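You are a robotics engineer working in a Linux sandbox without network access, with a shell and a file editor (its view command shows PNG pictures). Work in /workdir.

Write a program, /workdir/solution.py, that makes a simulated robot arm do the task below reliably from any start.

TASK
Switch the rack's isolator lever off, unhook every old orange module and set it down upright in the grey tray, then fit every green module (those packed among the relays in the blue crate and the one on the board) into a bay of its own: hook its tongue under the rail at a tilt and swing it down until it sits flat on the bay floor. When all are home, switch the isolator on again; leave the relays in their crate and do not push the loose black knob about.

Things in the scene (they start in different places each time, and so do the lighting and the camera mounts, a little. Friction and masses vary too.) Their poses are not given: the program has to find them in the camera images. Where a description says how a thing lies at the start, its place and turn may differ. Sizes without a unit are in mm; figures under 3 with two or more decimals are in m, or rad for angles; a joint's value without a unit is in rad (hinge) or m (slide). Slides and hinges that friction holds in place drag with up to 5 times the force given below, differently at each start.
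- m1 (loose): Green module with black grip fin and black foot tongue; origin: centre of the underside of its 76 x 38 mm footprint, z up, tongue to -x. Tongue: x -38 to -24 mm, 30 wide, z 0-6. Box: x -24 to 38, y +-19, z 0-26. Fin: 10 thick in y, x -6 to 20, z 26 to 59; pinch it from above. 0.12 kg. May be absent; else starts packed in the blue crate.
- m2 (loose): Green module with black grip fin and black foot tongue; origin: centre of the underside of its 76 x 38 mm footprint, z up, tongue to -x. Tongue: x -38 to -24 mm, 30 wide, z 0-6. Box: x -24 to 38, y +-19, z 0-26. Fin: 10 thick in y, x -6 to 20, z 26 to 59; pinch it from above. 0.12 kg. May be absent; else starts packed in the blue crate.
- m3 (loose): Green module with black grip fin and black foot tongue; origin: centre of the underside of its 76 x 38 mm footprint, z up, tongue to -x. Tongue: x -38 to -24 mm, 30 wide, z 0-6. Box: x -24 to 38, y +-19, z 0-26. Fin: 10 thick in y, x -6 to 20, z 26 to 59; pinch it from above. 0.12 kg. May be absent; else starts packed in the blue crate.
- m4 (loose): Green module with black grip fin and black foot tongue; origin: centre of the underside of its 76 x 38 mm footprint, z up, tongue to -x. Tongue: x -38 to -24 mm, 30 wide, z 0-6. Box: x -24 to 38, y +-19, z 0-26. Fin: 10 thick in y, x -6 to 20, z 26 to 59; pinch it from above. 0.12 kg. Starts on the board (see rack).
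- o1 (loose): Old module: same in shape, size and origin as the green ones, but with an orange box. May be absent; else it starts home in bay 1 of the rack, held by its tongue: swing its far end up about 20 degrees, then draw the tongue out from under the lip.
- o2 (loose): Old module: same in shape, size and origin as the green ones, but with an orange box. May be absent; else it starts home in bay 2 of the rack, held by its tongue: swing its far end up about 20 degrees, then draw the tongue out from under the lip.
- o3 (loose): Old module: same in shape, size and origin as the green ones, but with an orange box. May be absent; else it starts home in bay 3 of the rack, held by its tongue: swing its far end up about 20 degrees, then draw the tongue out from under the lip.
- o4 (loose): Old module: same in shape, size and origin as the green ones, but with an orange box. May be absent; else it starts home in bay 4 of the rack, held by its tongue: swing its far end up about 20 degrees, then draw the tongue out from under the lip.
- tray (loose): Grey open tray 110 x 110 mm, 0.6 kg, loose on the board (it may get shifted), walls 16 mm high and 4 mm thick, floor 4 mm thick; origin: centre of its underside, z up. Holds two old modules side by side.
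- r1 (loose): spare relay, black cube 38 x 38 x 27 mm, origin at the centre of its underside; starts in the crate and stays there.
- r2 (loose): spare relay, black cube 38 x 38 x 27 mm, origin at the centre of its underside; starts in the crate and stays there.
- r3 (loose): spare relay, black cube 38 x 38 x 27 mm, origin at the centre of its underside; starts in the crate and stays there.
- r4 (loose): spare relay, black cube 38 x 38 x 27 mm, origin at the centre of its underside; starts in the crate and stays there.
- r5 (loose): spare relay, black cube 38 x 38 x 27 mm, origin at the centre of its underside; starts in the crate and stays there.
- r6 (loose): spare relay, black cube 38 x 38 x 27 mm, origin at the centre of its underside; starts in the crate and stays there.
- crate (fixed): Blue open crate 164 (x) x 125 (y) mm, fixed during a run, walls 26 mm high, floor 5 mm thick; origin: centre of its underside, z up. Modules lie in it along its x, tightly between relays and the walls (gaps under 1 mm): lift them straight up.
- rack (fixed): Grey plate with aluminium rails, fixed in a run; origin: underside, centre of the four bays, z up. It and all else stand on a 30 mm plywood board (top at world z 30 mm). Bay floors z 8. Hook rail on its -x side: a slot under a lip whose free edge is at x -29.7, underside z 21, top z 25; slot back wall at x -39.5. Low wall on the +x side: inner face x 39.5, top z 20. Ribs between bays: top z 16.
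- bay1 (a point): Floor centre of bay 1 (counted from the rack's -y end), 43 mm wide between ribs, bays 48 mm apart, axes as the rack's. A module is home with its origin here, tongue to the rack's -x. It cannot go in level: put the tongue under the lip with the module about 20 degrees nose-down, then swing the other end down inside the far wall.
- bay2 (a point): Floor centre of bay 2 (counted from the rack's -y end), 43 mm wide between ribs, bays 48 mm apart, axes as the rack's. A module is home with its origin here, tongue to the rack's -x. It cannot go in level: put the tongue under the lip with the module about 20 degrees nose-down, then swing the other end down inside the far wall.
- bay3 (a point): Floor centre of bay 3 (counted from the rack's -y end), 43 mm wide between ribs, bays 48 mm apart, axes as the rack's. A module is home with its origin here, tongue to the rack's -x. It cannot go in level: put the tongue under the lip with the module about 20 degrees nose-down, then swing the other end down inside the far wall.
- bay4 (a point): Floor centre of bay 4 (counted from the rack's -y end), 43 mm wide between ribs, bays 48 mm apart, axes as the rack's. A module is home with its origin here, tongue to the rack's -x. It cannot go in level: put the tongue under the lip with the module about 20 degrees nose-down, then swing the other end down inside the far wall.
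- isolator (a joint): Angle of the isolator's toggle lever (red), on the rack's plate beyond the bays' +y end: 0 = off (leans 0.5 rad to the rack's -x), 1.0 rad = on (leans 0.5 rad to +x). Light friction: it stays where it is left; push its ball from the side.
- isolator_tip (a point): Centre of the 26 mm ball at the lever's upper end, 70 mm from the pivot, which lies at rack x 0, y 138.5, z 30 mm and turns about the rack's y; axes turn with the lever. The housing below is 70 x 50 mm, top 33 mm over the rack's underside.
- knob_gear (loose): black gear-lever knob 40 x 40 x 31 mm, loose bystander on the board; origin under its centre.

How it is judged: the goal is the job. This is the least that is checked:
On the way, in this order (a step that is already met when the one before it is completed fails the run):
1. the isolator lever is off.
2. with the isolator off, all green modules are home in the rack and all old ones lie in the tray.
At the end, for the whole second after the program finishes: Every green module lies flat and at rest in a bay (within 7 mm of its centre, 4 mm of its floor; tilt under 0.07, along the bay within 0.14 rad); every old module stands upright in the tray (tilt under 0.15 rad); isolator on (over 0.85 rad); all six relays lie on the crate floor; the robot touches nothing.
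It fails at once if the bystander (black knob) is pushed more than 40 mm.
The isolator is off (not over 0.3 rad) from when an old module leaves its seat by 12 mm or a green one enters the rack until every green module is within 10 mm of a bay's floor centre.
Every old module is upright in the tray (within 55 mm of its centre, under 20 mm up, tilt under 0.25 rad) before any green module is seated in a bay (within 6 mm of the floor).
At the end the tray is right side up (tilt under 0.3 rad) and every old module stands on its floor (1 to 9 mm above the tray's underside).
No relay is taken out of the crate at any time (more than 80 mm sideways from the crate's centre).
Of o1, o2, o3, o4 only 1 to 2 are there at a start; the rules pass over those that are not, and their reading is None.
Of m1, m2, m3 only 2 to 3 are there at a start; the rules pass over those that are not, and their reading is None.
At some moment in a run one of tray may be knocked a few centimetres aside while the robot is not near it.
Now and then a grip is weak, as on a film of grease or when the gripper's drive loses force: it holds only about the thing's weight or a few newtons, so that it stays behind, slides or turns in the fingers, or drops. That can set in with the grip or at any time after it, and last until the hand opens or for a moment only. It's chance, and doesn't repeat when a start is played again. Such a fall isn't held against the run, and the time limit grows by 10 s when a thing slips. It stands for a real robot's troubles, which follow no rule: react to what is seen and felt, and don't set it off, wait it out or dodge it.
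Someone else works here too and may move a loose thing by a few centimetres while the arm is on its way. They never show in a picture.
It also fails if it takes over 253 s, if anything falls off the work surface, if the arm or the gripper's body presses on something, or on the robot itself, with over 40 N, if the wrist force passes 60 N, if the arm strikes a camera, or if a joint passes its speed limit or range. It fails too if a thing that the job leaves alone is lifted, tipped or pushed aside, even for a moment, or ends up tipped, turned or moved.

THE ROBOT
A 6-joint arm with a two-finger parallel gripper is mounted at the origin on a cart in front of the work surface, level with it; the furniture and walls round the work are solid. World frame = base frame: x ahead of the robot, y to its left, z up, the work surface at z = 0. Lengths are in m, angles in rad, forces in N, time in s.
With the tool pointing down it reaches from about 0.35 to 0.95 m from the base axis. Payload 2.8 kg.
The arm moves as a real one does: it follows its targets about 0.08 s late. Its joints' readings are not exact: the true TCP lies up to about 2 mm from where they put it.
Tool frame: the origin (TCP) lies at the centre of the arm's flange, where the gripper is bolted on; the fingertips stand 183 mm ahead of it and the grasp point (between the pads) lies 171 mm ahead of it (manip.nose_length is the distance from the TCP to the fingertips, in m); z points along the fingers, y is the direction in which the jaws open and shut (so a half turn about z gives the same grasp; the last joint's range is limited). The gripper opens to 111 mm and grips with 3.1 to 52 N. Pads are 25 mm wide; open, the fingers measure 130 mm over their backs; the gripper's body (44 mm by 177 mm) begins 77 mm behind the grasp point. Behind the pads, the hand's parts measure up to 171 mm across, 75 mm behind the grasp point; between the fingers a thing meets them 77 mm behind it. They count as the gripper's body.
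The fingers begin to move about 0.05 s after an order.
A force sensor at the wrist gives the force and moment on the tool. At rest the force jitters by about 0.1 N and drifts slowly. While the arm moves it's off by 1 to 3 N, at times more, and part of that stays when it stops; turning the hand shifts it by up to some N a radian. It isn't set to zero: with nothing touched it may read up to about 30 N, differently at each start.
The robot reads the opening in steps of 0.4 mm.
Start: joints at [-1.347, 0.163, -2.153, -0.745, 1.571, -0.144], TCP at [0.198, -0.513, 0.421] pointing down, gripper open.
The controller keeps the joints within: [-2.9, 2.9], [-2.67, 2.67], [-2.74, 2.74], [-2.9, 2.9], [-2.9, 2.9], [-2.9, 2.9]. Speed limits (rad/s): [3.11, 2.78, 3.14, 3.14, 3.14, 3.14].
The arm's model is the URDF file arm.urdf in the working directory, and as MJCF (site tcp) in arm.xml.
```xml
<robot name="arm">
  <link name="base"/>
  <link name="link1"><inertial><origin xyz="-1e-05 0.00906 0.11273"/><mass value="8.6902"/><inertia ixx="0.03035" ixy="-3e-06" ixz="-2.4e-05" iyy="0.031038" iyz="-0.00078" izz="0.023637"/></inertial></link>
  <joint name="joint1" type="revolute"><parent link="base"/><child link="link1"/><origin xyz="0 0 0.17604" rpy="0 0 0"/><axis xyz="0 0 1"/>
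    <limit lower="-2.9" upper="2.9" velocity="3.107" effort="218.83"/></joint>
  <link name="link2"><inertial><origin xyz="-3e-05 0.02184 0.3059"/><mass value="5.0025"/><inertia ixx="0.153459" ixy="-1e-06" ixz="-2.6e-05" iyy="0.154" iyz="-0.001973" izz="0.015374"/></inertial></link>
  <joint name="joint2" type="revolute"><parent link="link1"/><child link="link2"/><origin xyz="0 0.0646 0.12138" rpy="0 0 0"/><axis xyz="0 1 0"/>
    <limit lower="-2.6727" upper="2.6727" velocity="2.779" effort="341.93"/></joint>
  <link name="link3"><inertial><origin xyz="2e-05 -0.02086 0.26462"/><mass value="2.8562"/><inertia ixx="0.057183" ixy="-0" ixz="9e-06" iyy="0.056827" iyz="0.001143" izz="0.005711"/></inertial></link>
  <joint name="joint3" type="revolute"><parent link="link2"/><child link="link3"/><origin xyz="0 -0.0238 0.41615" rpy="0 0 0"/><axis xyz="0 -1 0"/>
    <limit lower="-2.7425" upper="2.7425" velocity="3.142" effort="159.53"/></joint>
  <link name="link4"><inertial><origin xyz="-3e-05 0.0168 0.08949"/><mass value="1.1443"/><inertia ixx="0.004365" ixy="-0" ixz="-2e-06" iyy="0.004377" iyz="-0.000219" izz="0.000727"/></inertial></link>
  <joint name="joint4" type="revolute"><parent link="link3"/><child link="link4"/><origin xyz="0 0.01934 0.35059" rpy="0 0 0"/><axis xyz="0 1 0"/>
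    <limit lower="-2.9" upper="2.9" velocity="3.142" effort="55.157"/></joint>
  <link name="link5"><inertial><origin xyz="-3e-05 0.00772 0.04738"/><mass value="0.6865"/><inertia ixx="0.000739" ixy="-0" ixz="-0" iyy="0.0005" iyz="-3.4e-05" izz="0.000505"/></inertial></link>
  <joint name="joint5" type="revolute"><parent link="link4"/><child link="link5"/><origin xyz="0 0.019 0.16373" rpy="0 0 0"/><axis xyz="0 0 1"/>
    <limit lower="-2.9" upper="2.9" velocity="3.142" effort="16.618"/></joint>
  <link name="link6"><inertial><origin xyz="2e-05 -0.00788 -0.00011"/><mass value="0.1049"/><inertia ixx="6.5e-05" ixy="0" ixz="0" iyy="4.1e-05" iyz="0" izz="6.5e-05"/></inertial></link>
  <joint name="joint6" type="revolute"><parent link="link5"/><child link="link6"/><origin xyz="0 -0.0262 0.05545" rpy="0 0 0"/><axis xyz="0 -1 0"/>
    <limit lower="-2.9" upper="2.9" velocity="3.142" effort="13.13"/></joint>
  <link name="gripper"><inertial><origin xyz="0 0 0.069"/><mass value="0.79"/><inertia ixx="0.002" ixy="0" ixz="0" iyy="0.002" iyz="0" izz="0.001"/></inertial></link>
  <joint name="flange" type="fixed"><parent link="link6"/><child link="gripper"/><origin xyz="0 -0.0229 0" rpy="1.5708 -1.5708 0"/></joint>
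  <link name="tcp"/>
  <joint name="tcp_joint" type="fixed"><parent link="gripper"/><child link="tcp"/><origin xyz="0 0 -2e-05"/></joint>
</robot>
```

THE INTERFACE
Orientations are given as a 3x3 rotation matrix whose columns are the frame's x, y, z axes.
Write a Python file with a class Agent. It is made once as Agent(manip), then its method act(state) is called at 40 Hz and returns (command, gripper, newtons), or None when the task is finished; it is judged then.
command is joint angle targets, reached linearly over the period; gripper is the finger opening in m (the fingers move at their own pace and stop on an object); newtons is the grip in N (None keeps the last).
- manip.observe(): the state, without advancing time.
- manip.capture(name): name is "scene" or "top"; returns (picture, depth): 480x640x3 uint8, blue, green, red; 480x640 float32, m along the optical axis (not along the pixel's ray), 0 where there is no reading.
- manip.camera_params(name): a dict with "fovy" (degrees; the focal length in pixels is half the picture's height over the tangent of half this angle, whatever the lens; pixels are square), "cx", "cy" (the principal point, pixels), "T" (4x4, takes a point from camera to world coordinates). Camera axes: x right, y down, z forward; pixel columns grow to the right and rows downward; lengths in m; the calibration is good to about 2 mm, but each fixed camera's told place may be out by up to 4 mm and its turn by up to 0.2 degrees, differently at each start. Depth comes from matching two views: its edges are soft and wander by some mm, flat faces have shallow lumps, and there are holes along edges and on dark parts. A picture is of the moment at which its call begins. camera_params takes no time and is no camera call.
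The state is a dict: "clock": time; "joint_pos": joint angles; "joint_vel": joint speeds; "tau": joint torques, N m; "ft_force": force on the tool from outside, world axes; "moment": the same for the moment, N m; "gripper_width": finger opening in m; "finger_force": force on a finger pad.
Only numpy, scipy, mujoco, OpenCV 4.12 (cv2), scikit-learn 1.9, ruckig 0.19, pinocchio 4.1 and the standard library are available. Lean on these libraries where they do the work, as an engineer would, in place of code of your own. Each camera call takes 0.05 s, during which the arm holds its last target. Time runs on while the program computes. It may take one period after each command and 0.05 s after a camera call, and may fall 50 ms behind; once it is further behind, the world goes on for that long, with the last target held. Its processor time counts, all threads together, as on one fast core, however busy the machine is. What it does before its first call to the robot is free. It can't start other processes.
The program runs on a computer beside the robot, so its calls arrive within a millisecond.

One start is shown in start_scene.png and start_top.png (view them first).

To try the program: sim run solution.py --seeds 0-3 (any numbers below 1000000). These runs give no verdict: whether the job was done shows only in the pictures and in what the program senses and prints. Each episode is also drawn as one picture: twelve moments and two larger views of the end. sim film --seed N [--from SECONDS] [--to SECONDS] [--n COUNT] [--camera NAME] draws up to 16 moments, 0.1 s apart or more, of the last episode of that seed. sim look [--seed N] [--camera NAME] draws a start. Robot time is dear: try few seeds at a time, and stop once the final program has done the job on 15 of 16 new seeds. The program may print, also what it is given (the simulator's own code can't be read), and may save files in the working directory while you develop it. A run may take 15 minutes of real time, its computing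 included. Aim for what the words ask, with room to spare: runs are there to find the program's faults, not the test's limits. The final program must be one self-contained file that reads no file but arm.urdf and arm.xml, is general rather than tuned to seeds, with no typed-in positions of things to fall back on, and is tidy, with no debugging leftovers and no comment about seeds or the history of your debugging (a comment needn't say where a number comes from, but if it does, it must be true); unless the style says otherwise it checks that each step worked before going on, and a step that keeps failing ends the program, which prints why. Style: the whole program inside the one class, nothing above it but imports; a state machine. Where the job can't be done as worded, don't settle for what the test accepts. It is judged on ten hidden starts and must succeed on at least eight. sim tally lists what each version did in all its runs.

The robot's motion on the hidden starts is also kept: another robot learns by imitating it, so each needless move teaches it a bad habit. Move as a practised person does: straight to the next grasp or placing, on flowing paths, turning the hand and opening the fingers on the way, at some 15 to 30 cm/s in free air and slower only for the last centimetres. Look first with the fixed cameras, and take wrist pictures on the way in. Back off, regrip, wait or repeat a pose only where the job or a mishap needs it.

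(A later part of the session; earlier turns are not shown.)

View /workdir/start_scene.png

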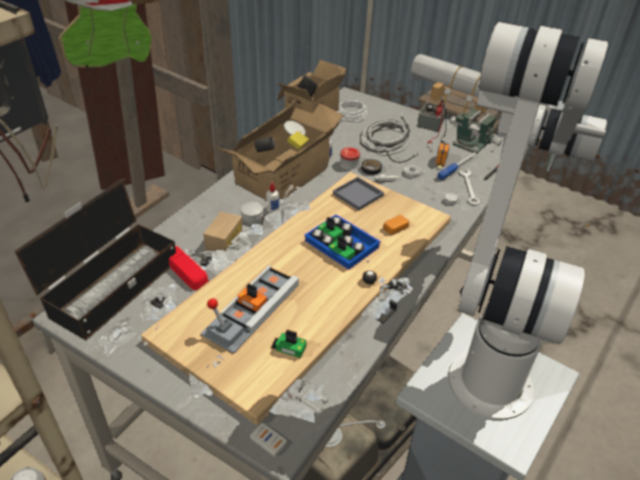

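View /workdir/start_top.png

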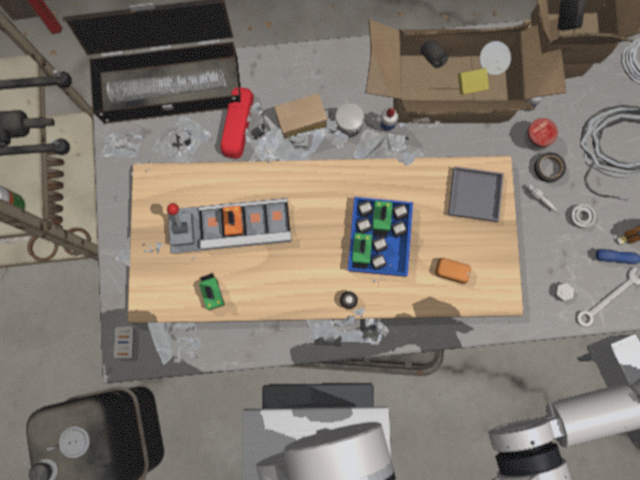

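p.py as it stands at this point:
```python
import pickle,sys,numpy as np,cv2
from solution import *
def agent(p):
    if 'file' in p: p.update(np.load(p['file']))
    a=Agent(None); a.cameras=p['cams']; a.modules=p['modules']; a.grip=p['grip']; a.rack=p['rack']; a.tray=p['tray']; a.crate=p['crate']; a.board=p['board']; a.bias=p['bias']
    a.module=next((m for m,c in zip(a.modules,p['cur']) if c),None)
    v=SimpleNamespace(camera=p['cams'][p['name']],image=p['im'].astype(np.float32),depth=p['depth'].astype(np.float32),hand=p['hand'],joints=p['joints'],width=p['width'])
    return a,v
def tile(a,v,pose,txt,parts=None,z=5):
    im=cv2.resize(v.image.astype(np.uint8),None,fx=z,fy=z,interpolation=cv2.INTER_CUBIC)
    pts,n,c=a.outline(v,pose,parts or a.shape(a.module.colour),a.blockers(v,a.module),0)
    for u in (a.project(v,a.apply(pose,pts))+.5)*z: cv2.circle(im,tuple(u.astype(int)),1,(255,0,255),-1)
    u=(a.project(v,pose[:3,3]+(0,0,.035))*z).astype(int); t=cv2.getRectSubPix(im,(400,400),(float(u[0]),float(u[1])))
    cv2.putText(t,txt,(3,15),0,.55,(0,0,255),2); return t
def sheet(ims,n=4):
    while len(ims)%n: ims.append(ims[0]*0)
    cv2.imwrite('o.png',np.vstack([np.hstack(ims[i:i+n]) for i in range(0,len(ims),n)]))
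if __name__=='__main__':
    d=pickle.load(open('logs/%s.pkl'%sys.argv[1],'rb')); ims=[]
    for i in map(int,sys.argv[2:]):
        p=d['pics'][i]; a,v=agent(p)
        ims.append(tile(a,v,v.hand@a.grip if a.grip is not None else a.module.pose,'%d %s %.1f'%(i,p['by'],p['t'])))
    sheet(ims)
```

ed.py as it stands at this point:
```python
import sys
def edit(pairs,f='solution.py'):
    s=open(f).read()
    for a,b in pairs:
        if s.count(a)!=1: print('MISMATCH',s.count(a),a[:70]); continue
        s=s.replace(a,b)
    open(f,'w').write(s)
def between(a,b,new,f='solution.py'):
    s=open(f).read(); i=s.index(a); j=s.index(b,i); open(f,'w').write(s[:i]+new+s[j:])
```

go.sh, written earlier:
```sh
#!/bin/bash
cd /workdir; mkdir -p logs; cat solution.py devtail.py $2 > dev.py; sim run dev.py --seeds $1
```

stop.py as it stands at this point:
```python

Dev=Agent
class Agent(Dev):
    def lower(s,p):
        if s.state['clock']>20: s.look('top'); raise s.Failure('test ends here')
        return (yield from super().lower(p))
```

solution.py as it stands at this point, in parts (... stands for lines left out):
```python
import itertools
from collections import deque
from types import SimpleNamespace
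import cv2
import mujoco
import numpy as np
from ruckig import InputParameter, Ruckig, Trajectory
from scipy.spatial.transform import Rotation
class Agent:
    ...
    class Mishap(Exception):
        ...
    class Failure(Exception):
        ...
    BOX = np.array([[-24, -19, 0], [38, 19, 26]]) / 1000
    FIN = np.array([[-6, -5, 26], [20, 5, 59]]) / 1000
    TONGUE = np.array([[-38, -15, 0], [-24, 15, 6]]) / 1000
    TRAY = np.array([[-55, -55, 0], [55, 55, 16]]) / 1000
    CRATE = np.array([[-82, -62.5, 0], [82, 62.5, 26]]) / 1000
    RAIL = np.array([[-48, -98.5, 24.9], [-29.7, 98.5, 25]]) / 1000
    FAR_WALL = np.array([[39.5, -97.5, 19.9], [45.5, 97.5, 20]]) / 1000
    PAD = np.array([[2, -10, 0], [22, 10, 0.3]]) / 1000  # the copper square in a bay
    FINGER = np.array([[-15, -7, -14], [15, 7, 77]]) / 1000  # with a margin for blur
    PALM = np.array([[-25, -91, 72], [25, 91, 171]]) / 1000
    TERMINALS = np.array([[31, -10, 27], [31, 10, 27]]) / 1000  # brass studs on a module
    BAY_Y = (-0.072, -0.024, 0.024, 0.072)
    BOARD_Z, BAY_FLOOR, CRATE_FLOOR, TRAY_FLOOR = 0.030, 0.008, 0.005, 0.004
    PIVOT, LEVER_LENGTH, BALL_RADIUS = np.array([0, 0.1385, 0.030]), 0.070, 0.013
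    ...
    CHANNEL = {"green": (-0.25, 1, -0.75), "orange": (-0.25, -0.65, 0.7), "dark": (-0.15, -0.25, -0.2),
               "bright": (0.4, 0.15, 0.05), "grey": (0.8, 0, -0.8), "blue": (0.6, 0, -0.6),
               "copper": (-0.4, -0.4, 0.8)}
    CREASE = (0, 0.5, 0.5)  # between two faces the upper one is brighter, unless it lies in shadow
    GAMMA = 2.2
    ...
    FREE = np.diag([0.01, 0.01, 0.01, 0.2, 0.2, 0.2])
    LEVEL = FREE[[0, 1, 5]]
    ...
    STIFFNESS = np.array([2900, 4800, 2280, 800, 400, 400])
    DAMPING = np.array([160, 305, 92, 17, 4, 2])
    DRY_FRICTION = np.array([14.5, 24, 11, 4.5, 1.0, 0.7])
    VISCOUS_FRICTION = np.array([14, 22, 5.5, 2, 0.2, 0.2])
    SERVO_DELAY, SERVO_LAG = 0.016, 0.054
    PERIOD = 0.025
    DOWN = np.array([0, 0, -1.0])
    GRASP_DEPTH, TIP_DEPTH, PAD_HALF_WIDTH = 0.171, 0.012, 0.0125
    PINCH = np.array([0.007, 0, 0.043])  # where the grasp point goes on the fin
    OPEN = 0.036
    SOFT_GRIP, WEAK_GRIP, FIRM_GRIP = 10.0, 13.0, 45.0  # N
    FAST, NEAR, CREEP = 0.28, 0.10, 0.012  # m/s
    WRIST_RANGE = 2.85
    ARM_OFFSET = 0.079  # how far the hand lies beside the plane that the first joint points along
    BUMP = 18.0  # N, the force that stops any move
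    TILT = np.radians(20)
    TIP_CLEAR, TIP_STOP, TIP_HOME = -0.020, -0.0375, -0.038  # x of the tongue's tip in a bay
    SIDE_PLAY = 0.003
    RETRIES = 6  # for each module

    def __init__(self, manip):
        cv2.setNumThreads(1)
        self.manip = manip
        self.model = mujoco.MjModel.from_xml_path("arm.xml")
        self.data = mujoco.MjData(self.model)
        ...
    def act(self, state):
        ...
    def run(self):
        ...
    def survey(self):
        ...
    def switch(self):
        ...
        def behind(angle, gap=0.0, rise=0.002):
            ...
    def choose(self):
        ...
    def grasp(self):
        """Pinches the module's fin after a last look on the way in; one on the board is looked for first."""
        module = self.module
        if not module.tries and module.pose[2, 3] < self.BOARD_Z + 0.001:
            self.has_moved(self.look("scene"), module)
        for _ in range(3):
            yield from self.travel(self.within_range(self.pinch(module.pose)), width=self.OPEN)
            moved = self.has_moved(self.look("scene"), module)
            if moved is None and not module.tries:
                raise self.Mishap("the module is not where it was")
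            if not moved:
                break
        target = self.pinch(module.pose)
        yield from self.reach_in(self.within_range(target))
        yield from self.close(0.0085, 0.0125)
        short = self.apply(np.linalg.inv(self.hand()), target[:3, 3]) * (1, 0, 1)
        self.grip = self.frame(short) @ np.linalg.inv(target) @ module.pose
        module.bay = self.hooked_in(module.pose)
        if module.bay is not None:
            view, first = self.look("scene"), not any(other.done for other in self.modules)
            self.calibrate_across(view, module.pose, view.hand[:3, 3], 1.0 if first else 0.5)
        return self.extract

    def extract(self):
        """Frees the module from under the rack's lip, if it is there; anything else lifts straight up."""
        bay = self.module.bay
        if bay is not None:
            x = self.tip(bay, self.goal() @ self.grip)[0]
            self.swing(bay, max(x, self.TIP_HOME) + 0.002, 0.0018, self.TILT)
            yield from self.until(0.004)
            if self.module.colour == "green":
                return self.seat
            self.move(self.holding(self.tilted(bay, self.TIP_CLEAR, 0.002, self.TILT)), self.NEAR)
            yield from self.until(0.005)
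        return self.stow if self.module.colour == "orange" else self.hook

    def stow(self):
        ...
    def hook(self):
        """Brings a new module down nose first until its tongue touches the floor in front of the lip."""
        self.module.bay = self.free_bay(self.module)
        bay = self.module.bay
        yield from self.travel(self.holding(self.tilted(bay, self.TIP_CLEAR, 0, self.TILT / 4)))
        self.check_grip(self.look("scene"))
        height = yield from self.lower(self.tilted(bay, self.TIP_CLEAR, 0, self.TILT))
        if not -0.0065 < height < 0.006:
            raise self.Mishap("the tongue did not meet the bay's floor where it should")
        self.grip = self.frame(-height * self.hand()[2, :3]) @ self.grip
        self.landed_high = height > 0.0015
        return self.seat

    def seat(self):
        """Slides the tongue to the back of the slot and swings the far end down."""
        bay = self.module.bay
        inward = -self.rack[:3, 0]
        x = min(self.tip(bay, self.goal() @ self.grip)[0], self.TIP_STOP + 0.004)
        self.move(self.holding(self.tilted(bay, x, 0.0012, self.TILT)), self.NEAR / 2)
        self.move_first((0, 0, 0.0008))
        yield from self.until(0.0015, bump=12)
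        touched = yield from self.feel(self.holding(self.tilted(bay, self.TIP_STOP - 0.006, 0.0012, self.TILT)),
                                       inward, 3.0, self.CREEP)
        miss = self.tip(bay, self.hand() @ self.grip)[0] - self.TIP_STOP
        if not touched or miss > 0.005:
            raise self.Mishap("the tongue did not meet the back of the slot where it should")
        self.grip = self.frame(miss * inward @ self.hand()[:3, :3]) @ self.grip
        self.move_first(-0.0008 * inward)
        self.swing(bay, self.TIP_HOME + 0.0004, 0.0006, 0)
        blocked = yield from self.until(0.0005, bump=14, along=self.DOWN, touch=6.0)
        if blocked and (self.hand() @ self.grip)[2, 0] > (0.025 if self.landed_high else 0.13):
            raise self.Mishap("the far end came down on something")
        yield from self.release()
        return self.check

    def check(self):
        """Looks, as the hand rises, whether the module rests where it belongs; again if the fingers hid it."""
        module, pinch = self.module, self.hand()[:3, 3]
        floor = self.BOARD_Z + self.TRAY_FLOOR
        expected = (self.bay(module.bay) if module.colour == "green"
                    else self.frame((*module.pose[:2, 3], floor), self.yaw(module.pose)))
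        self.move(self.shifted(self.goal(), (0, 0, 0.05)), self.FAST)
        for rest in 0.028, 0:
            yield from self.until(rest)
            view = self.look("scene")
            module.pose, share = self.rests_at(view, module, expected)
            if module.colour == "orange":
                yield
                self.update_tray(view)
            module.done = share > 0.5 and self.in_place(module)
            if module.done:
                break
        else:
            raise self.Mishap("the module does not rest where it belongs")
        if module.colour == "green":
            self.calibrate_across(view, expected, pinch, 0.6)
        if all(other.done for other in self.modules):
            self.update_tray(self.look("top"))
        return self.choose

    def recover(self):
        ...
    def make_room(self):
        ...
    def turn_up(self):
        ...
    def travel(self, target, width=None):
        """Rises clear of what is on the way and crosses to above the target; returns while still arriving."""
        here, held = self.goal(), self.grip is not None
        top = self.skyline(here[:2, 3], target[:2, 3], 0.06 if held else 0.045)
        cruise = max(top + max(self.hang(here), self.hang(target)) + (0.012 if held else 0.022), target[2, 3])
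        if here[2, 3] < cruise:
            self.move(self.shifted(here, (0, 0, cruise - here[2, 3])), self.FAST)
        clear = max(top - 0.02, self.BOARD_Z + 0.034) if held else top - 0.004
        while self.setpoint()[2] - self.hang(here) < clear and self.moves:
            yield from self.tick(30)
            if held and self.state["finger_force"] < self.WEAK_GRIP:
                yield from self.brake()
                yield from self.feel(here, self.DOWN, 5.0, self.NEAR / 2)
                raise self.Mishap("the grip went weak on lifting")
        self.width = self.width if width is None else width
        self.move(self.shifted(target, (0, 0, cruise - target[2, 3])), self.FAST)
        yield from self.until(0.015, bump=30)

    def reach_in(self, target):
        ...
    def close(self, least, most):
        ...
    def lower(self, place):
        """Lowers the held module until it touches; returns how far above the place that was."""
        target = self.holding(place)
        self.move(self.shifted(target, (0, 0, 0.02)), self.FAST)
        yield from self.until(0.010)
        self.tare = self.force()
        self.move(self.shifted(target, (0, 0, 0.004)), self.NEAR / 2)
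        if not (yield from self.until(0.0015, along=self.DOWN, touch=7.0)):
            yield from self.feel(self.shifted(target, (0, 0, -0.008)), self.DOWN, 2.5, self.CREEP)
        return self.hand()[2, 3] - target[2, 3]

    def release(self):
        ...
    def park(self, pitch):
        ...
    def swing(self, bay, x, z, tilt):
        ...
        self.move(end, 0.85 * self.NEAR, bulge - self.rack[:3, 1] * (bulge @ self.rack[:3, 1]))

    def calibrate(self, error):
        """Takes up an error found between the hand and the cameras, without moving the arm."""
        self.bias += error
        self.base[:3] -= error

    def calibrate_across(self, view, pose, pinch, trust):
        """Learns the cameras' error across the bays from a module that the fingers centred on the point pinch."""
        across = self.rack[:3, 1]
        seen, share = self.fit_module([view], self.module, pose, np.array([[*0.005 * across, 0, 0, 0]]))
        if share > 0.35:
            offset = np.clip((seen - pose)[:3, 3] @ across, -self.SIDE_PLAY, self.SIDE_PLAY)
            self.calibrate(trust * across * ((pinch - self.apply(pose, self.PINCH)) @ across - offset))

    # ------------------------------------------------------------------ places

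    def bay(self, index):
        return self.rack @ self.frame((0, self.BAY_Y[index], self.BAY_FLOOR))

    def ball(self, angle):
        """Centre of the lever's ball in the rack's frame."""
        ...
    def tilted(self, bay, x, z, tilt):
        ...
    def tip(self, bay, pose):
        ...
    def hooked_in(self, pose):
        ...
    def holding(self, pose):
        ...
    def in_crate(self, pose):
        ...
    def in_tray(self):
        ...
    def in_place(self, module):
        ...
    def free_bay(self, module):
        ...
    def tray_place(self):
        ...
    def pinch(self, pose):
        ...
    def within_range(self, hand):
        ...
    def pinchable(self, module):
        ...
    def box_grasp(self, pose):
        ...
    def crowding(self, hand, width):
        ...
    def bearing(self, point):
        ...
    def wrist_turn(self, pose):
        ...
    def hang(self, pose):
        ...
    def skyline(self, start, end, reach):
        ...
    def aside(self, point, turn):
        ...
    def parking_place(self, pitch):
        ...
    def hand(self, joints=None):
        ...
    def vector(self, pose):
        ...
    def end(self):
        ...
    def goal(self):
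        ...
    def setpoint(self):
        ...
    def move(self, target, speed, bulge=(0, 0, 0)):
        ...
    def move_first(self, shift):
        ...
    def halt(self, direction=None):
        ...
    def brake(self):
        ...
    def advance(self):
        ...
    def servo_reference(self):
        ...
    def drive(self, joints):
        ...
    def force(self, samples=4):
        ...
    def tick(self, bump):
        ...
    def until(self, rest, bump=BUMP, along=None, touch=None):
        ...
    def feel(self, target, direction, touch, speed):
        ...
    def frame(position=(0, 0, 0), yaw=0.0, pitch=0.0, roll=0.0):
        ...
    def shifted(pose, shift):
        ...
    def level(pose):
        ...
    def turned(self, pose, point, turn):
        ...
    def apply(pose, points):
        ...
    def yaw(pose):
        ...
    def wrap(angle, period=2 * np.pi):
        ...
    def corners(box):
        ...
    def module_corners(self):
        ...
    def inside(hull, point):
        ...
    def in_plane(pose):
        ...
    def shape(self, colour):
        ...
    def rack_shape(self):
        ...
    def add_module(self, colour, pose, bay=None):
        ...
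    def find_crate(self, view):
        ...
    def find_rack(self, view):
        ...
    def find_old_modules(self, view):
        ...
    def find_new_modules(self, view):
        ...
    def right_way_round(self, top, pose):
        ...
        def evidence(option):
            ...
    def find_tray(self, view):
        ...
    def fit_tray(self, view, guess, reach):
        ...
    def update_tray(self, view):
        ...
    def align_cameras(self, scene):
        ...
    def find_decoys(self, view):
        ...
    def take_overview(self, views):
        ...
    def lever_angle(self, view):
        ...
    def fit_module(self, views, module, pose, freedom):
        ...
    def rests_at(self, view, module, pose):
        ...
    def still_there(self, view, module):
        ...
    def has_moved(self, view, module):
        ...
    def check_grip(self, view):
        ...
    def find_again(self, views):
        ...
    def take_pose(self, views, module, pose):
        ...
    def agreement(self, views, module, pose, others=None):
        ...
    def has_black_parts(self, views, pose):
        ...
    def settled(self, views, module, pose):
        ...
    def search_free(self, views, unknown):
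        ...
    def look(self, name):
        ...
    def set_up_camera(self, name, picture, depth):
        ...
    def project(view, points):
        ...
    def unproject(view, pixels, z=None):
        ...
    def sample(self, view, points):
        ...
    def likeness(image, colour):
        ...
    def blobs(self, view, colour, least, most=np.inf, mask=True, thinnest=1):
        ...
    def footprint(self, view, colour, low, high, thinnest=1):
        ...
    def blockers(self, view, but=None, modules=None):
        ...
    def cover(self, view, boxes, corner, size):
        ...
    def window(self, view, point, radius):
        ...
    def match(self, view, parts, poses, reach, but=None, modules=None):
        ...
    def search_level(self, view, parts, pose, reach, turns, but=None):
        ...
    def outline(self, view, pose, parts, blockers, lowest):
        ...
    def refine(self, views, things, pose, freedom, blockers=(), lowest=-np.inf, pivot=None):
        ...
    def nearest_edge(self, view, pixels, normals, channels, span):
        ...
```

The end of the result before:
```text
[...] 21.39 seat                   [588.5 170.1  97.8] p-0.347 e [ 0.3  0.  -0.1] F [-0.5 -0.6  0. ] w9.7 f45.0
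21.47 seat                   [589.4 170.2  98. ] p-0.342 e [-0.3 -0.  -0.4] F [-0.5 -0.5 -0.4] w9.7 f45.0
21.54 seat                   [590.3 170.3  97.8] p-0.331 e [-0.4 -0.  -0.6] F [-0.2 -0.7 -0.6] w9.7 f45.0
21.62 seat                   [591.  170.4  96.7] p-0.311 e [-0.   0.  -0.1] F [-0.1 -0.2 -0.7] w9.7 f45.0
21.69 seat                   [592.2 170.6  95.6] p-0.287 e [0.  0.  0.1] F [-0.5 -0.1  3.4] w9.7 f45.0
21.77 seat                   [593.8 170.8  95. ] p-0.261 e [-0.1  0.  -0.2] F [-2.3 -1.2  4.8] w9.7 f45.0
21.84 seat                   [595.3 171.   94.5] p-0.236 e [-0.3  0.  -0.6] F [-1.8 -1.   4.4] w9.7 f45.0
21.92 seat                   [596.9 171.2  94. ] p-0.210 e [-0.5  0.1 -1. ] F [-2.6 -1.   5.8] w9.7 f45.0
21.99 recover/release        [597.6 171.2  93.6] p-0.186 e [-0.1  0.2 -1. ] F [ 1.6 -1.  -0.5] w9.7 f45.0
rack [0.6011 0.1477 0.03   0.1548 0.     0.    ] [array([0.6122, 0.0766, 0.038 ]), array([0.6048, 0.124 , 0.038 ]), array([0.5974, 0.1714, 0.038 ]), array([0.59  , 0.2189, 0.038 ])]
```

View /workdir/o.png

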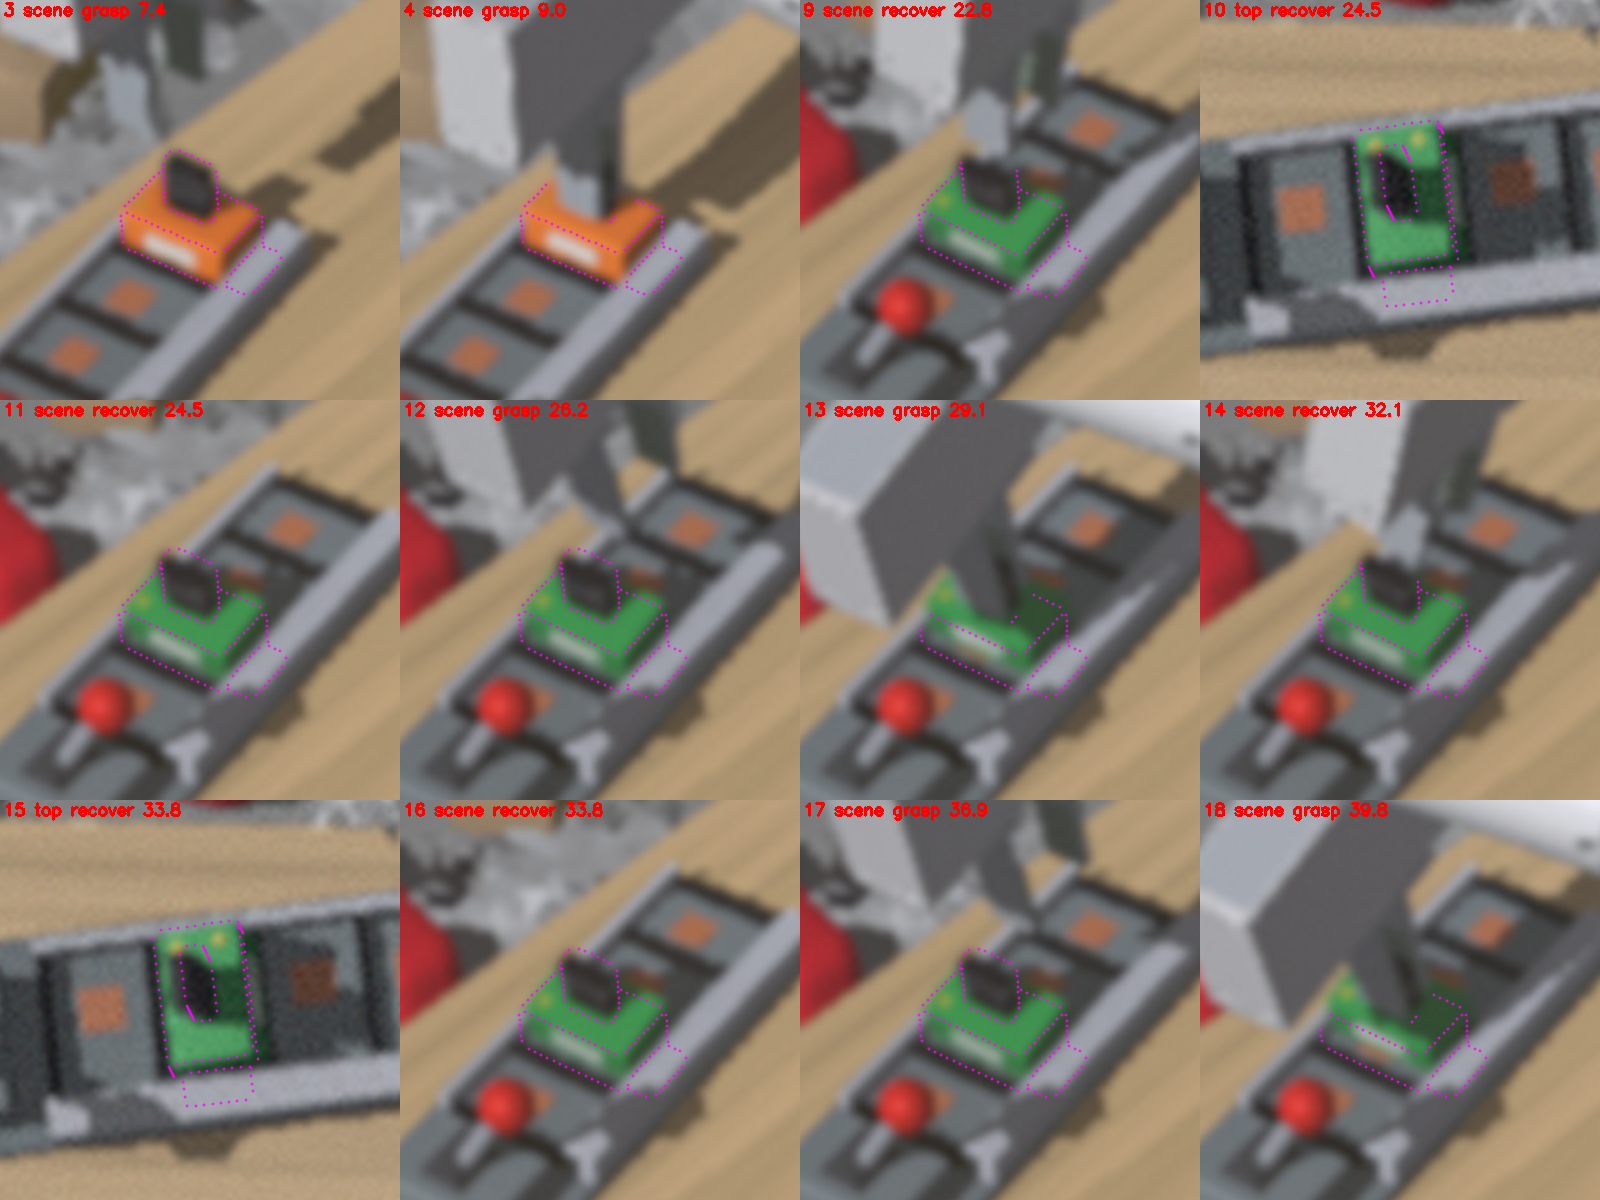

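```bash
cd /workdir && cat > mo.py <<'E'
from p import *
import glob,os,itertools
np.set_printoptions(suppress=True,linewidth=200)
for f in sorted(glob.glob('logs/*.pkl'),key=os.path.getmtime)[-9:]:
    d=pickle.load(open(f,'rb')); L=d['log']; rack=d['pics'][2]['rack']; a=Agent(None); R=rack[:3,:3]
    for i in range(1,len(L)-8):
        n0,n1=L[i-1]['name'],L[i]['name']
        if n0.startswith('hook/lower') and not n1.startswith('hook/lower') or n0=='seat' and n1.startswith(('seat/release','recover')):
            F=np.array([l['st']['ft_force'] for l in L[i-14:i+4]]); M=np.array([l['st']['moment'] for l in L[i-14:i+4]])
            k=(slice(6,11) if 'hook' in n0 else slice(0,3)); F=(F-F[k].mean(0))@R; M=(M-M[k].mean(0))@R
            p=L[i]['hand'][4]; r=np.array([-.2*np.sin(p)*1,0,-.2*np.cos(p)])+(0,0,-.02)
            Mt=M-np.cross(r,F)
            print(f[5:11],'%.1f %-5s p%.2f'%(L[i]['st']['clock'],n0[:4],p),'Fz',F[13:17,2].round(1),'Fy',F[13:17,1].round(1),'Mx',(M[13:17,0]*1e3).round(),'Mtip',(Mt[13:17,0]*1e3).round(),'y %.0f'%(Mt[14:17,0].sum()/F[14:17,2].sum()*1e3))
E
python mo.py
```

```text
249424 19.5 hook  p-0.35 Fz [0.3 3.3 6.9 1.6] Fy [ 0.2 -0.1 -0.3 -0.5] Mx [ -1. -21. -33. -20.] Mtip [-45.  -5.  19.  83.] y 8
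249424 21.8 seat  p-0.01 Fz [ 0.1 -0.2 -0.3 -0. ] Fy [ 0.4  0.2  0.3 -0.1] Mx [ 6.  6.  8. -8.] Mtip [-73. -46. -51.   7.] y 176
249424 28.2 hook  p-0.35 Fz [0.2 4.  7.4 1.4] Fy [-0.3 -0.1 -0.4  0.1] Mx [-3. -8. -0. -3.] Mtip [ 50.  15.  74. -34.] y 4
249424 30.4 seat  p-0.01 Fz [ 0.3  0.3 -0.3  0.1] Fy [0.5 0.3 0.8 0.2] Mx [ 8. -6.  0. -1.] Mtip [-111.  -66. -183.  -51.] y -2196
249424 37.9 hook  p-0.35 Fz [-0.1  2.8  3.1 -1.9] Fy [-0.1 -0.3  0.2  0.5] Mx [ -8. -51. -51.  -7.] Mtip [  11.    4.  -98. -121.] y -53
258094 20.7 hook  p-0.35 Fz [0.4 3.3 7.1 2.4] Fy [-0.1 -0.5 -0.7 -0.8] Mx [  -1.  -32. -112.  -71.] Mtip [19. 69. 29. 96.] y 15
258094 22.7 seat  p-0.03 Fz [ 0.4 11.3 10.2  3.4] Fy [-0.2 -2.2 -1.4 -0.3] Mx [  24. -139.  -72.   36.] Mtip [ 71. 338. 239.  99.] y 27
258094 29.4 hook  p-0.35 Fz [0.5 4.8 8.5 3.3] Fy [-0.1 -0.5 -0.6 -0.2] Mx [   1.  -97. -163.  -46.] Mtip [ 20.   8. -31.  -7.] y -2
258094 31.6 seat  p-0.01 Fz [1.  0.7 0.2 0.4] Fy [-0.3 -0.1 -0.2 -0.6] Mx [13. 14. 10. 13.] Mtip [ 81.  36.  58. 139.] y 177
258094 41.9 hook  p-0.35 Fz [1.  5.3 8.9 3. ] Fy [ 0.  -0.3 -0.3 -0.1] Mx [   2.  -68. -103.  -65.] Mtip [  1.  -3. -32. -52.] y -5
258094 44.0 seat  p-0.01 Fz [0.7 0.3 0.4 0.2] Fy [1.  0.7 0.4 0.3] Mx [25. 16. 23. 25.] Mtip [-203. -145.  -74.  -32.] y -294
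258094 66.3 hook  p-0.35 Fz [1.6 5.  8.3 2.2] Fy [-0.1 -1.1 -0.6 -0. ] Mx [ -11. -200. -163.  -70.] Mtip [  1.  29. -30. -66.] y -4
258094 68.6 seat  p-0.01 Fz [ 0.4  0.1 -0.2 -0.1] Fy [-0.4 -0.4 -0.4 -0.6] Mx [24. 13. 18.  3.] Mtip [112. 110. 115. 140.] y -3310
262760 21.1 hook  p-0.35 Fz [-0.   3.6  6.5  1.1] Fy [-0.2  0.1  0.   0.2] Mx [ -3.  -4.  17. -10.] Mtip [ 39. -18.   8. -56.] y -6
262760 23.3 seat  p-0.01 Fz [ 0.1 -0.1  0.2  0. ] Fy [-0.1 -0.5 -0.2 -0. ] Mx [  1. -12.   5.   2.] Mtip [ 22. 104.  51.  12.] y 2356
262760 29.4 hook  p-0.35 Fz [0.  3.4 6.6 1.4] Fy [-0.   0.1  0.1  0.1] Mx [ 0.  9. 33.  3.] Mtip [  0. -14.   5.  -8.] y -1
262760 31.6 seat  p-0.01 Fz [-0.2  0.2  0.1  0.1] Fy [-0.4 -0.4 -0.1 -0.1] Mx [-2. -3.  2. 25.] Mtip [95. 77. 35. 38.] y 333
262760 38.1 hook  p-0.35 Fz [2.2 5.2 8.3 2.4] Fy [-0.2 -0.2 -0.1 -0.1] Mx [ -6. -13.  19.  16.] Mtip [36. 36. 50. 34.] y 8
262760 40.3 seat  p-0.01 Fz [-0.  -0.1 -0.3  0.1] Fy [-0.4 -0.3 -0.6 -0.6] Mx [-11.   4.  -8. -17.] Mtip [ 87.  75. 127. 110.] y -1165
261136 28.3 hook  p-0.35 Fz [-0.2  3.7  6.7  1.5] Fy [-0.2 -0.2 -0.1  0.3] Mx [ 0.  0. 18. 12.] Mtip [ 37.  44.  49. -51.] y 4
261136 30.6 seat  p-0.01 Fz [ 0.1  0.3  0.  -0. ] Fy [0.5 0.2 0.8 0.4] Mx [35. 35. 41. 37.] Mtip [ -80.  -14. -133.  -52.] y -889
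261136 36.1 hook  p-0.35 Fz [1.4 4.9 7.8 1.7] Fy [-0.5 -0.4 -0.1  0.3] Mx [-19.  15.  43.  14.] Mtip [ 76.  97.  64. -43.] y 8
261136 38.3 seat  p-0.01 Fz [-0.2  0.1  0.3 -0. ] Fy [-0.3 -0.4 -0.2 -0. ] Mx [35. 32. 24. 46.] Mtip [103. 120.  78.  50.] y 723
261136 44.1 hook  p-0.35 Fz [1.1 4.7 8.2 2.3] Fy [-0.3 -0.2 -0.1  0.1] Mx [ -6. -25. -21.  -5.] Mtip [ 50.   8.   1. -29.] y -1
261136 46.3 seat  p-0.01 Fz [-0.5 -0.4 -0.2  0.1] Fy [-0.1 -0.2  0.1 -0.1] Mx [35. 48. 46. 24.] Mtip [55. 83. 24. 38.] y -293
274605 21.1 hook  p-0.35 Fz [0.3 3.9 7.7 1.8] Fy [0.8 0.7 0.7 0.4] Mx [203. 184. 157. 102.] Mtip [38. 41.  1. 29.] y 5
274605 23.3 seat  p-0.01 Fz [ 0.2  0.   0.  -0.2] Fy [ 0.4  0.1  0.1 -0.1] Mx [-10. -11. -29. -48.] Mtip [-97. -25. -57. -28.] y 610
274605 30.6 hook  p-0.35 Fz [0.4 4.3 8.2 2.7] Fy [ 0.2 -0.3  1.5  1.4] Mx [ -1. -54. 292. 199.] Mtip [-36.  -2. -16. -89.] y -7
274605 32.9 seat  p-0.01 Fz [ 0.1 -0.1  0.1 -0. ] Fy [-0.3 -0.3 -0.4 -0.7] Mx [ 2. -5.  1. -6.] Mtip [ 59.  65.  81. 143.] y -11409
274605 39.8 hook  p-0.35 Fz [0.3 4.6 8.1 3.4] Fy [-0.1 -0.3 -0.   0.2] Mx [ 3. -1.  4. 12.] Mtip [ 29.  59.   5. -32.] y 2
274605 41.8 seat  p-0.03 Fz [-0.1 12.7 10.4  4.5] Fy [ 0.2 -1.2  0.1  0.7] Mx [ -8.  43.  67. 160.] Mtip [-44. 304.  46.  14.] y 13
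274605 47.9 hook  p-0.35 Fz [ 0.5  3.   3.8 -0.8] Fy [ 0.4 -0.4 -0.1  0.3] Mx [  5. -94. -78.   9.] Mtip [-84. -17. -49. -51.] y -20
274605 57.7 seat  p-0.01 Fz [ 0.  -0.1  0.2  0.2] Fy [-0.7 -0.5 -0.4 -0.2] Mx [-7. -1. -4. -8.] Mtip [144. 119.  93.  35.] y 777
276111 20.6 hook  p-0.35 Fz [0.2 3.9 6.8 1.8] Fy [ 0.1 -0.1 -0.1 -0.4] Mx [ -5. -11.  -3.  -6.] Mtip [-27.   6.  18.  85.] y 9
276111 22.9 seat  p-0.01 Fz [ 0.   0.4  0.3 -0.4] Fy [ 0.4  0.1 -0.4 -0. ] Mx [  1.   8. -40.  13.] Mtip [-97. -25.  37.  20.] y 94
276111 29.5 hook  p-0.35 Fz [0.4 4.2 6.6 1.5] Fy [-0.1 -0.4 -0.3  0. ] Mx [-1. 18. 30.  7.] Mtip [11. 95. 91.  5.] y 15
276111 31.7 seat  p-0.01 Fz [-0.   0.   0.3 -0.1] Fy [-0.5 -0.3 -0.4 -0.1] Mx [21. 12. 16.  6.] Mtip [136.  83.  97.  38.] y 926
276111 37.9 hook  p-0.26 Fz [1.1 5.1 8.1 2. ] Fy [-0.6 -0.7 -0.5 -0.6] Mx [-25. -50. -74.   1.] Mtip [100. 105.  38. 123.] y 18
276111 39.6 seat  p-0.02 Fz [ 0.6 10.1 11.6  2.3] Fy [-0.8 -1.7 -1.2 -0.1] Mx [ 18. -76.   1.  64.] Mtip [203. 308. 270.  88.] y 28
255037 28.9 hook  p-0.35 Fz [2.3 4.9 8.1 2. ] Fy [-0.2 -0.9 -0.7 -0.5] Mx [-14. -70. -16.  -4.] Mtip [ 30. 119. 135.  90.] y 23
255037 31.1 seat  p-0.01 Fz [-0.6 -0.4 -0.5 -0.4] Fy [-0.4 -0.6 -0.6 -1.1] Mx [ 3. 10. 15.  5.] Mtip [ 94. 142. 155. 238.] y -416
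255037 36.8 hook  p-0.35 Fz [1.8 5.2 8.2 2.3] Fy [-0.4 -0.5 -0.3 -0.2] Mx [ -3. -41.  -5.  -4.] Mtip [72. 68. 54. 44.] y 11
255037 39.0 seat  p-0.01 Fz [ 0.2 -0.2 -0.3 -0.3] Fy [-0.6 -0.3  0.1 -0.7] Mx [  7.  14.   9. -12.] Mtip [131.  74. -11. 132.] y -248
255037 48.6 hook  p-0.35 Fz [0.4 2.5 6.2 1.3] Fy [-0.4 -0.6 -0.2 -0.5] Mx [10. -1. -0. -0.] Mtip [ 96. 131.  38.  98.] y 27
255037 50.9 seat  p-0.01 Fz [ 0.2 -0.1 -0.2  0.4] Fy [ 0.9 -0.2  0.1 -0.3] Mx [ -1. -47. -17.   2.] Mtip [-203.    7.  -36.   69.] y 407
255037 57.5 hook  p-0.35 Fz [1.  4.7 7.2 1.9] Fy [-0.1 -0.7 -0.4 -0.2] Mx [ -1. -84. -64. -26.] Mtip [22. 66. 11. 13.] y 6
255037 59.7 seat  p-0.01 Fz [-0.4 -0.4 -0.5 -0.2] Fy [-0.2 -0.1 -0.2 -0.3] Mx [12. 10. 15.  8.] Mtip [47. 31. 56. 72.] y -141
249165 30.9 hook  p-0.35 Fz [-0.2  3.9  6.8  1.3] Fy [0.1 0.1 0.1 0.3] Mx [  1. -16.  -2.   3.] Mtip [-20. -36. -16. -52.] y -9
249165 33.1 seat  p-0.01 Fz [-0.3 -0.8 -0.6 -0.1] Fy [-0.2 -0.6 -0.2 -0.3] Mx [12. -1. 14.  4.] Mtip [ 67. 122.  61.  73.] y -165
249165 39.4 hook  p-0.35 Fz [1.9 4.6 8.3 2.3] Fy [-0.3 -0.1 -0.2 -0. ] Mx [ 2. 21. 34. 24.] Mtip [68. 33. 80. 26.] y 9
249165 41.6 seat  p-0.01 Fz [0.2 0.2 0.  0.4] Fy [-0.3 -0.4 -0.3 -0.1] Mx [ 2.  3. -8. 20.] Mtip [58. 86. 51. 41.] y 312
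249165 48.7 hook  p-0.35 Fz [-0.1  3.1  3.3 -2.1] Fy [-0.2 -0.6 -0.6  0. ] Mx [  1. -51. -51.   2.] Mtip [52. 77. 70. -3.] y 34
264130 20.4 hook  p-0.35 Fz [ 2.5  4.   6.3 -0.3] Fy [ 0.5  0.3  0.8 -0.2] Mx [  7.   3.   9. -58.] Mtip [ -88.  -69. -156.  -24.] y -25
264130 21.9 seat  p-0.20 Fz [ 5.9  6.2  5.4 -0.4] Fy [-0.5 -0.4  0.1 -1.2] Mx [  6.  27. -21.   3.] Mtip [119. 115. -37. 252.] y 30
264130 31.3 seat  p-0.28 Fz [7.1 8.1 7.4 9.7] Fy [0.7 0.7 0.6 0.7] Mx [ 21.  27. -63. -50.] Mtip [-124. -122. -180. -199.] y -20
264130 42.1 seat  p-0.30 Fz [5.4 7.1 7.5 9.4] Fy [0.8 0.9 0.3 0.9] Mx [  9.  31.  40. -21.] Mtip [-169. -170.  -31. -204.] y -17
264130 52.9 seat  p-0.30 Fz [ 5.8  7.3  8.  11.1] Fy [1.7 2.5 2.8 3. ] Mx [380. 402. 410. 492.] Mtip [  18. -118. -175. -133.] y -16
264130 63.6 seat  p-0.33 Fz [ 7.7  9.6 10.1  9.7] Fy [-0.5  0.1 -0.7 -0.1] Mx [-45.  22. -77.  52.] Mtip [69.  6. 73. 77.] y 5
264130 73.4 seat  p-0.33 Fz [-0.3 -9.8 -7.7  9.2] Fy [ 0.2 -0.5  0.   2.5] Mx [-17. -32.  -7. 380.] Mtip [ -67.   81.   -8. -140.] y 8
```

```bash
cd /workdir && cp solution.py v15.py && cat > e.py <<'E'
from ed import *
between("    def calibrate_across(","    # ------------------------------------------------------------------ places",'''    def feel_rib(self, bay):
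        """Learns the cameras' error across the bays by easing the held module against one of its ribs."""
        across = self.rack[:3, 1]
        side = 1 if (self.tare - self.force()) @ across > 0 else -1
        self.move_first((0, 0, 0.0008))
        if (yield from self.feel(self.shifted(self.goal(), side * 0.007 * across), side * across, 4.0, self.CREEP)):
            self.calibrate(across * (self.tip(bay, self.hand() @ self.grip)[1] - side * self.SIDE_PLAY))

''')
edit([
("""        if module.bay is not None:
            view, first = self.look("scene"), not any(other.done for other in self.modules)
            self.calibrate_across(view, module.pose, view.hand[:3, 3], 1.0 if first else 0.5)
""",""),
("""        bay = self.module.bay
        if bay is not None:
            x = self.tip""","""        bay, roll = self.module.bay, self.module.pose[2, 1]
        if bay is not None:
            if self.level(self.module.pose) and not any(module.done for module in self.modules):
                yield from self.feel_rib(bay)
            elif self.landed_high and abs(roll) > 0.1:  # it was set down on the rib at its higher side
                self.calibrate(-np.sign(roll) * 0.002 * self.rack[:3, 1])
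            x = self.tip"""),
("""        if module.colour == "green":
            self.calibrate_across(view, expected, pinch, 0.6)
""",""),
("""        module, pinch = self.module, self.hand()[:3, 3]
        floor = self.BOARD_Z + self.TRAY_FLOOR
""","""        module, floor = self.module, self.BOARD_Z + self.TRAY_FLOOR
"""),
("self.feel(here, self.DOWN, 5.0, self.NEAR / 2)","self.feel(here, self.DOWN, 4.0, 2 * self.CREEP)"),
("self.move(self.shifted(target, (0, 0, 0.004)), self.NEAR / 2)","self.move(self.shifted(target, (0, 0, 0.004)), 3 * self.CREEP)"),
("along=self.DOWN, touch=7.0","along=self.DOWN, touch=6.0"),
("    SIDE_PLAY = 0.003\n","    SIDE_PLAY = 0.003  # from the middle of a bay until a module presses lightly on a rib\n"),
])
E
python e.py; cat > two.py <<'E'

Dev=Agent
class Agent(Dev):
    def feel_rib(s,bay):
        b=[]
        for k in range(3):
            if k:
                s.move(s.shifted(s.goal(),-0.002*side*s.rack[:3,1]),.02); yield from s.until(0); s.move_first((0,0,-.0008))
                for _ in range(4): yield
                s.forces.extend([s.tare+side*s.rack[:3,1]]*4)
            side=1 if (s.tare-s.force())@s.rack[:3,1]>0 else -1; t=s.state['clock']
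            yield from super().feel_rib(bay); b.append((side,round(s.bias@s.rack[:3,1]*1e3,2),round(s.state['clock']-t,2)))
        print(b,s.bias*1e3); raise s.Failure('test ends here')
E
./go.sh 600,601,309,206,100 two.py | grep -v -E 'drawn|Stopped|printed'
```

```text
seed 600: ran (12.62 s, 0.23 s of it while the program computed)
  peaks (forces smoothed over 0.04 s; joint_speed as a share of its limit): {'wrist_N': 8.94, 'joint_speed': 0.21}
    [(1, np.float64(0.51), 0.55), (-1, np.float64(1.31), 0.42), (1, np.float64(0.55), 0.42)] [7.25449123e+00 1.69266335e+00 1.11022302e-14]
    key 264130 done [False, False, False, False, False] tries [0, 0, 0, 0, 0] lever 0 bias [7.3 1.7 0. ]
seed 601: ran (11.93 s, 0.18 s of it while the program computed)
  peaks (forces smoothed over 0.04 s; joint_speed as a share of its limit): {'wrist_N': 9.82, 'joint_speed': 0.22}; upsets: ['tray knocked at 7.5 s']
    [(-1, np.float64(1.01), 0.25), (1, np.float64(0.23), 0.43), (-1, np.float64(0.98), 0.43)] [7.57233860e+00 1.88614501e+00 1.11022302e-14]
    key 249165 done [False, False, False, False, False] tries [0, 0, 0, 0, 0] lever 0 bias [7.6 1.9 0. ]
seed 309: ran (12.69 s, 0.22 s of it while the program computed)
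  peaks (forces smoothed over 0.04 s; joint_speed as a share of its limit): {'wrist_N': 9.49, 'joint_speed': 0.24}
    [(-1, np.float64(3.72), 0.23), (1, np.float64(3.05), 0.43), (-1, np.float64(3.79), 0.43)] [-6.98813255e+00  3.46151184e+00  1.11022302e-14]
    key 274605 done [False, False, False, False, False] tries [0, 0, 0, 0, 0] lever 0 bias [-7.   3.5  0. ]
seed 206: ran (12.07 s, 0.22 s of it while the program computed)
  peaks (forces smoothed over 0.04 s; joint_speed as a share of its limit): {'wrist_N': 11.05, 'joint_speed': 0.23}; upsets: ['m4 was moved 22 mm at 2.4 s']
    [(1, np.float64(2.83), 0.53), (-1, np.float64(3.61), 0.43), (1, np.float64(2.83), 0.43)] [2.45544907e+00 2.66525054e+00 1.11022302e-14]
    key 258094 done [False, False, False, False, False] tries [0, 0, 0, 0, 0] lever 0 bias [2.5 2.7 0. ]
seed 100: ran (12.32 s, 0.19 s of it while the program computed)
  peaks (forces smoothed over 0.04 s; joint_speed as a share of its limit): {'wrist_N': 18.98, 'joint_speed': 0.21}
    [(-1, np.float64(6.77), 0.25), (1, np.float64(6.09), 0.43), (-1, np.float64(6.91), 0.4)] [2.90855930e+00 6.49056581e+00 1.11022302e-14]
    key 240054 done [False, False, False, False, False] tries [0, 0, 0, 0, 0] lever 0 bias [2.9 6.5 0. ]
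5 run
```

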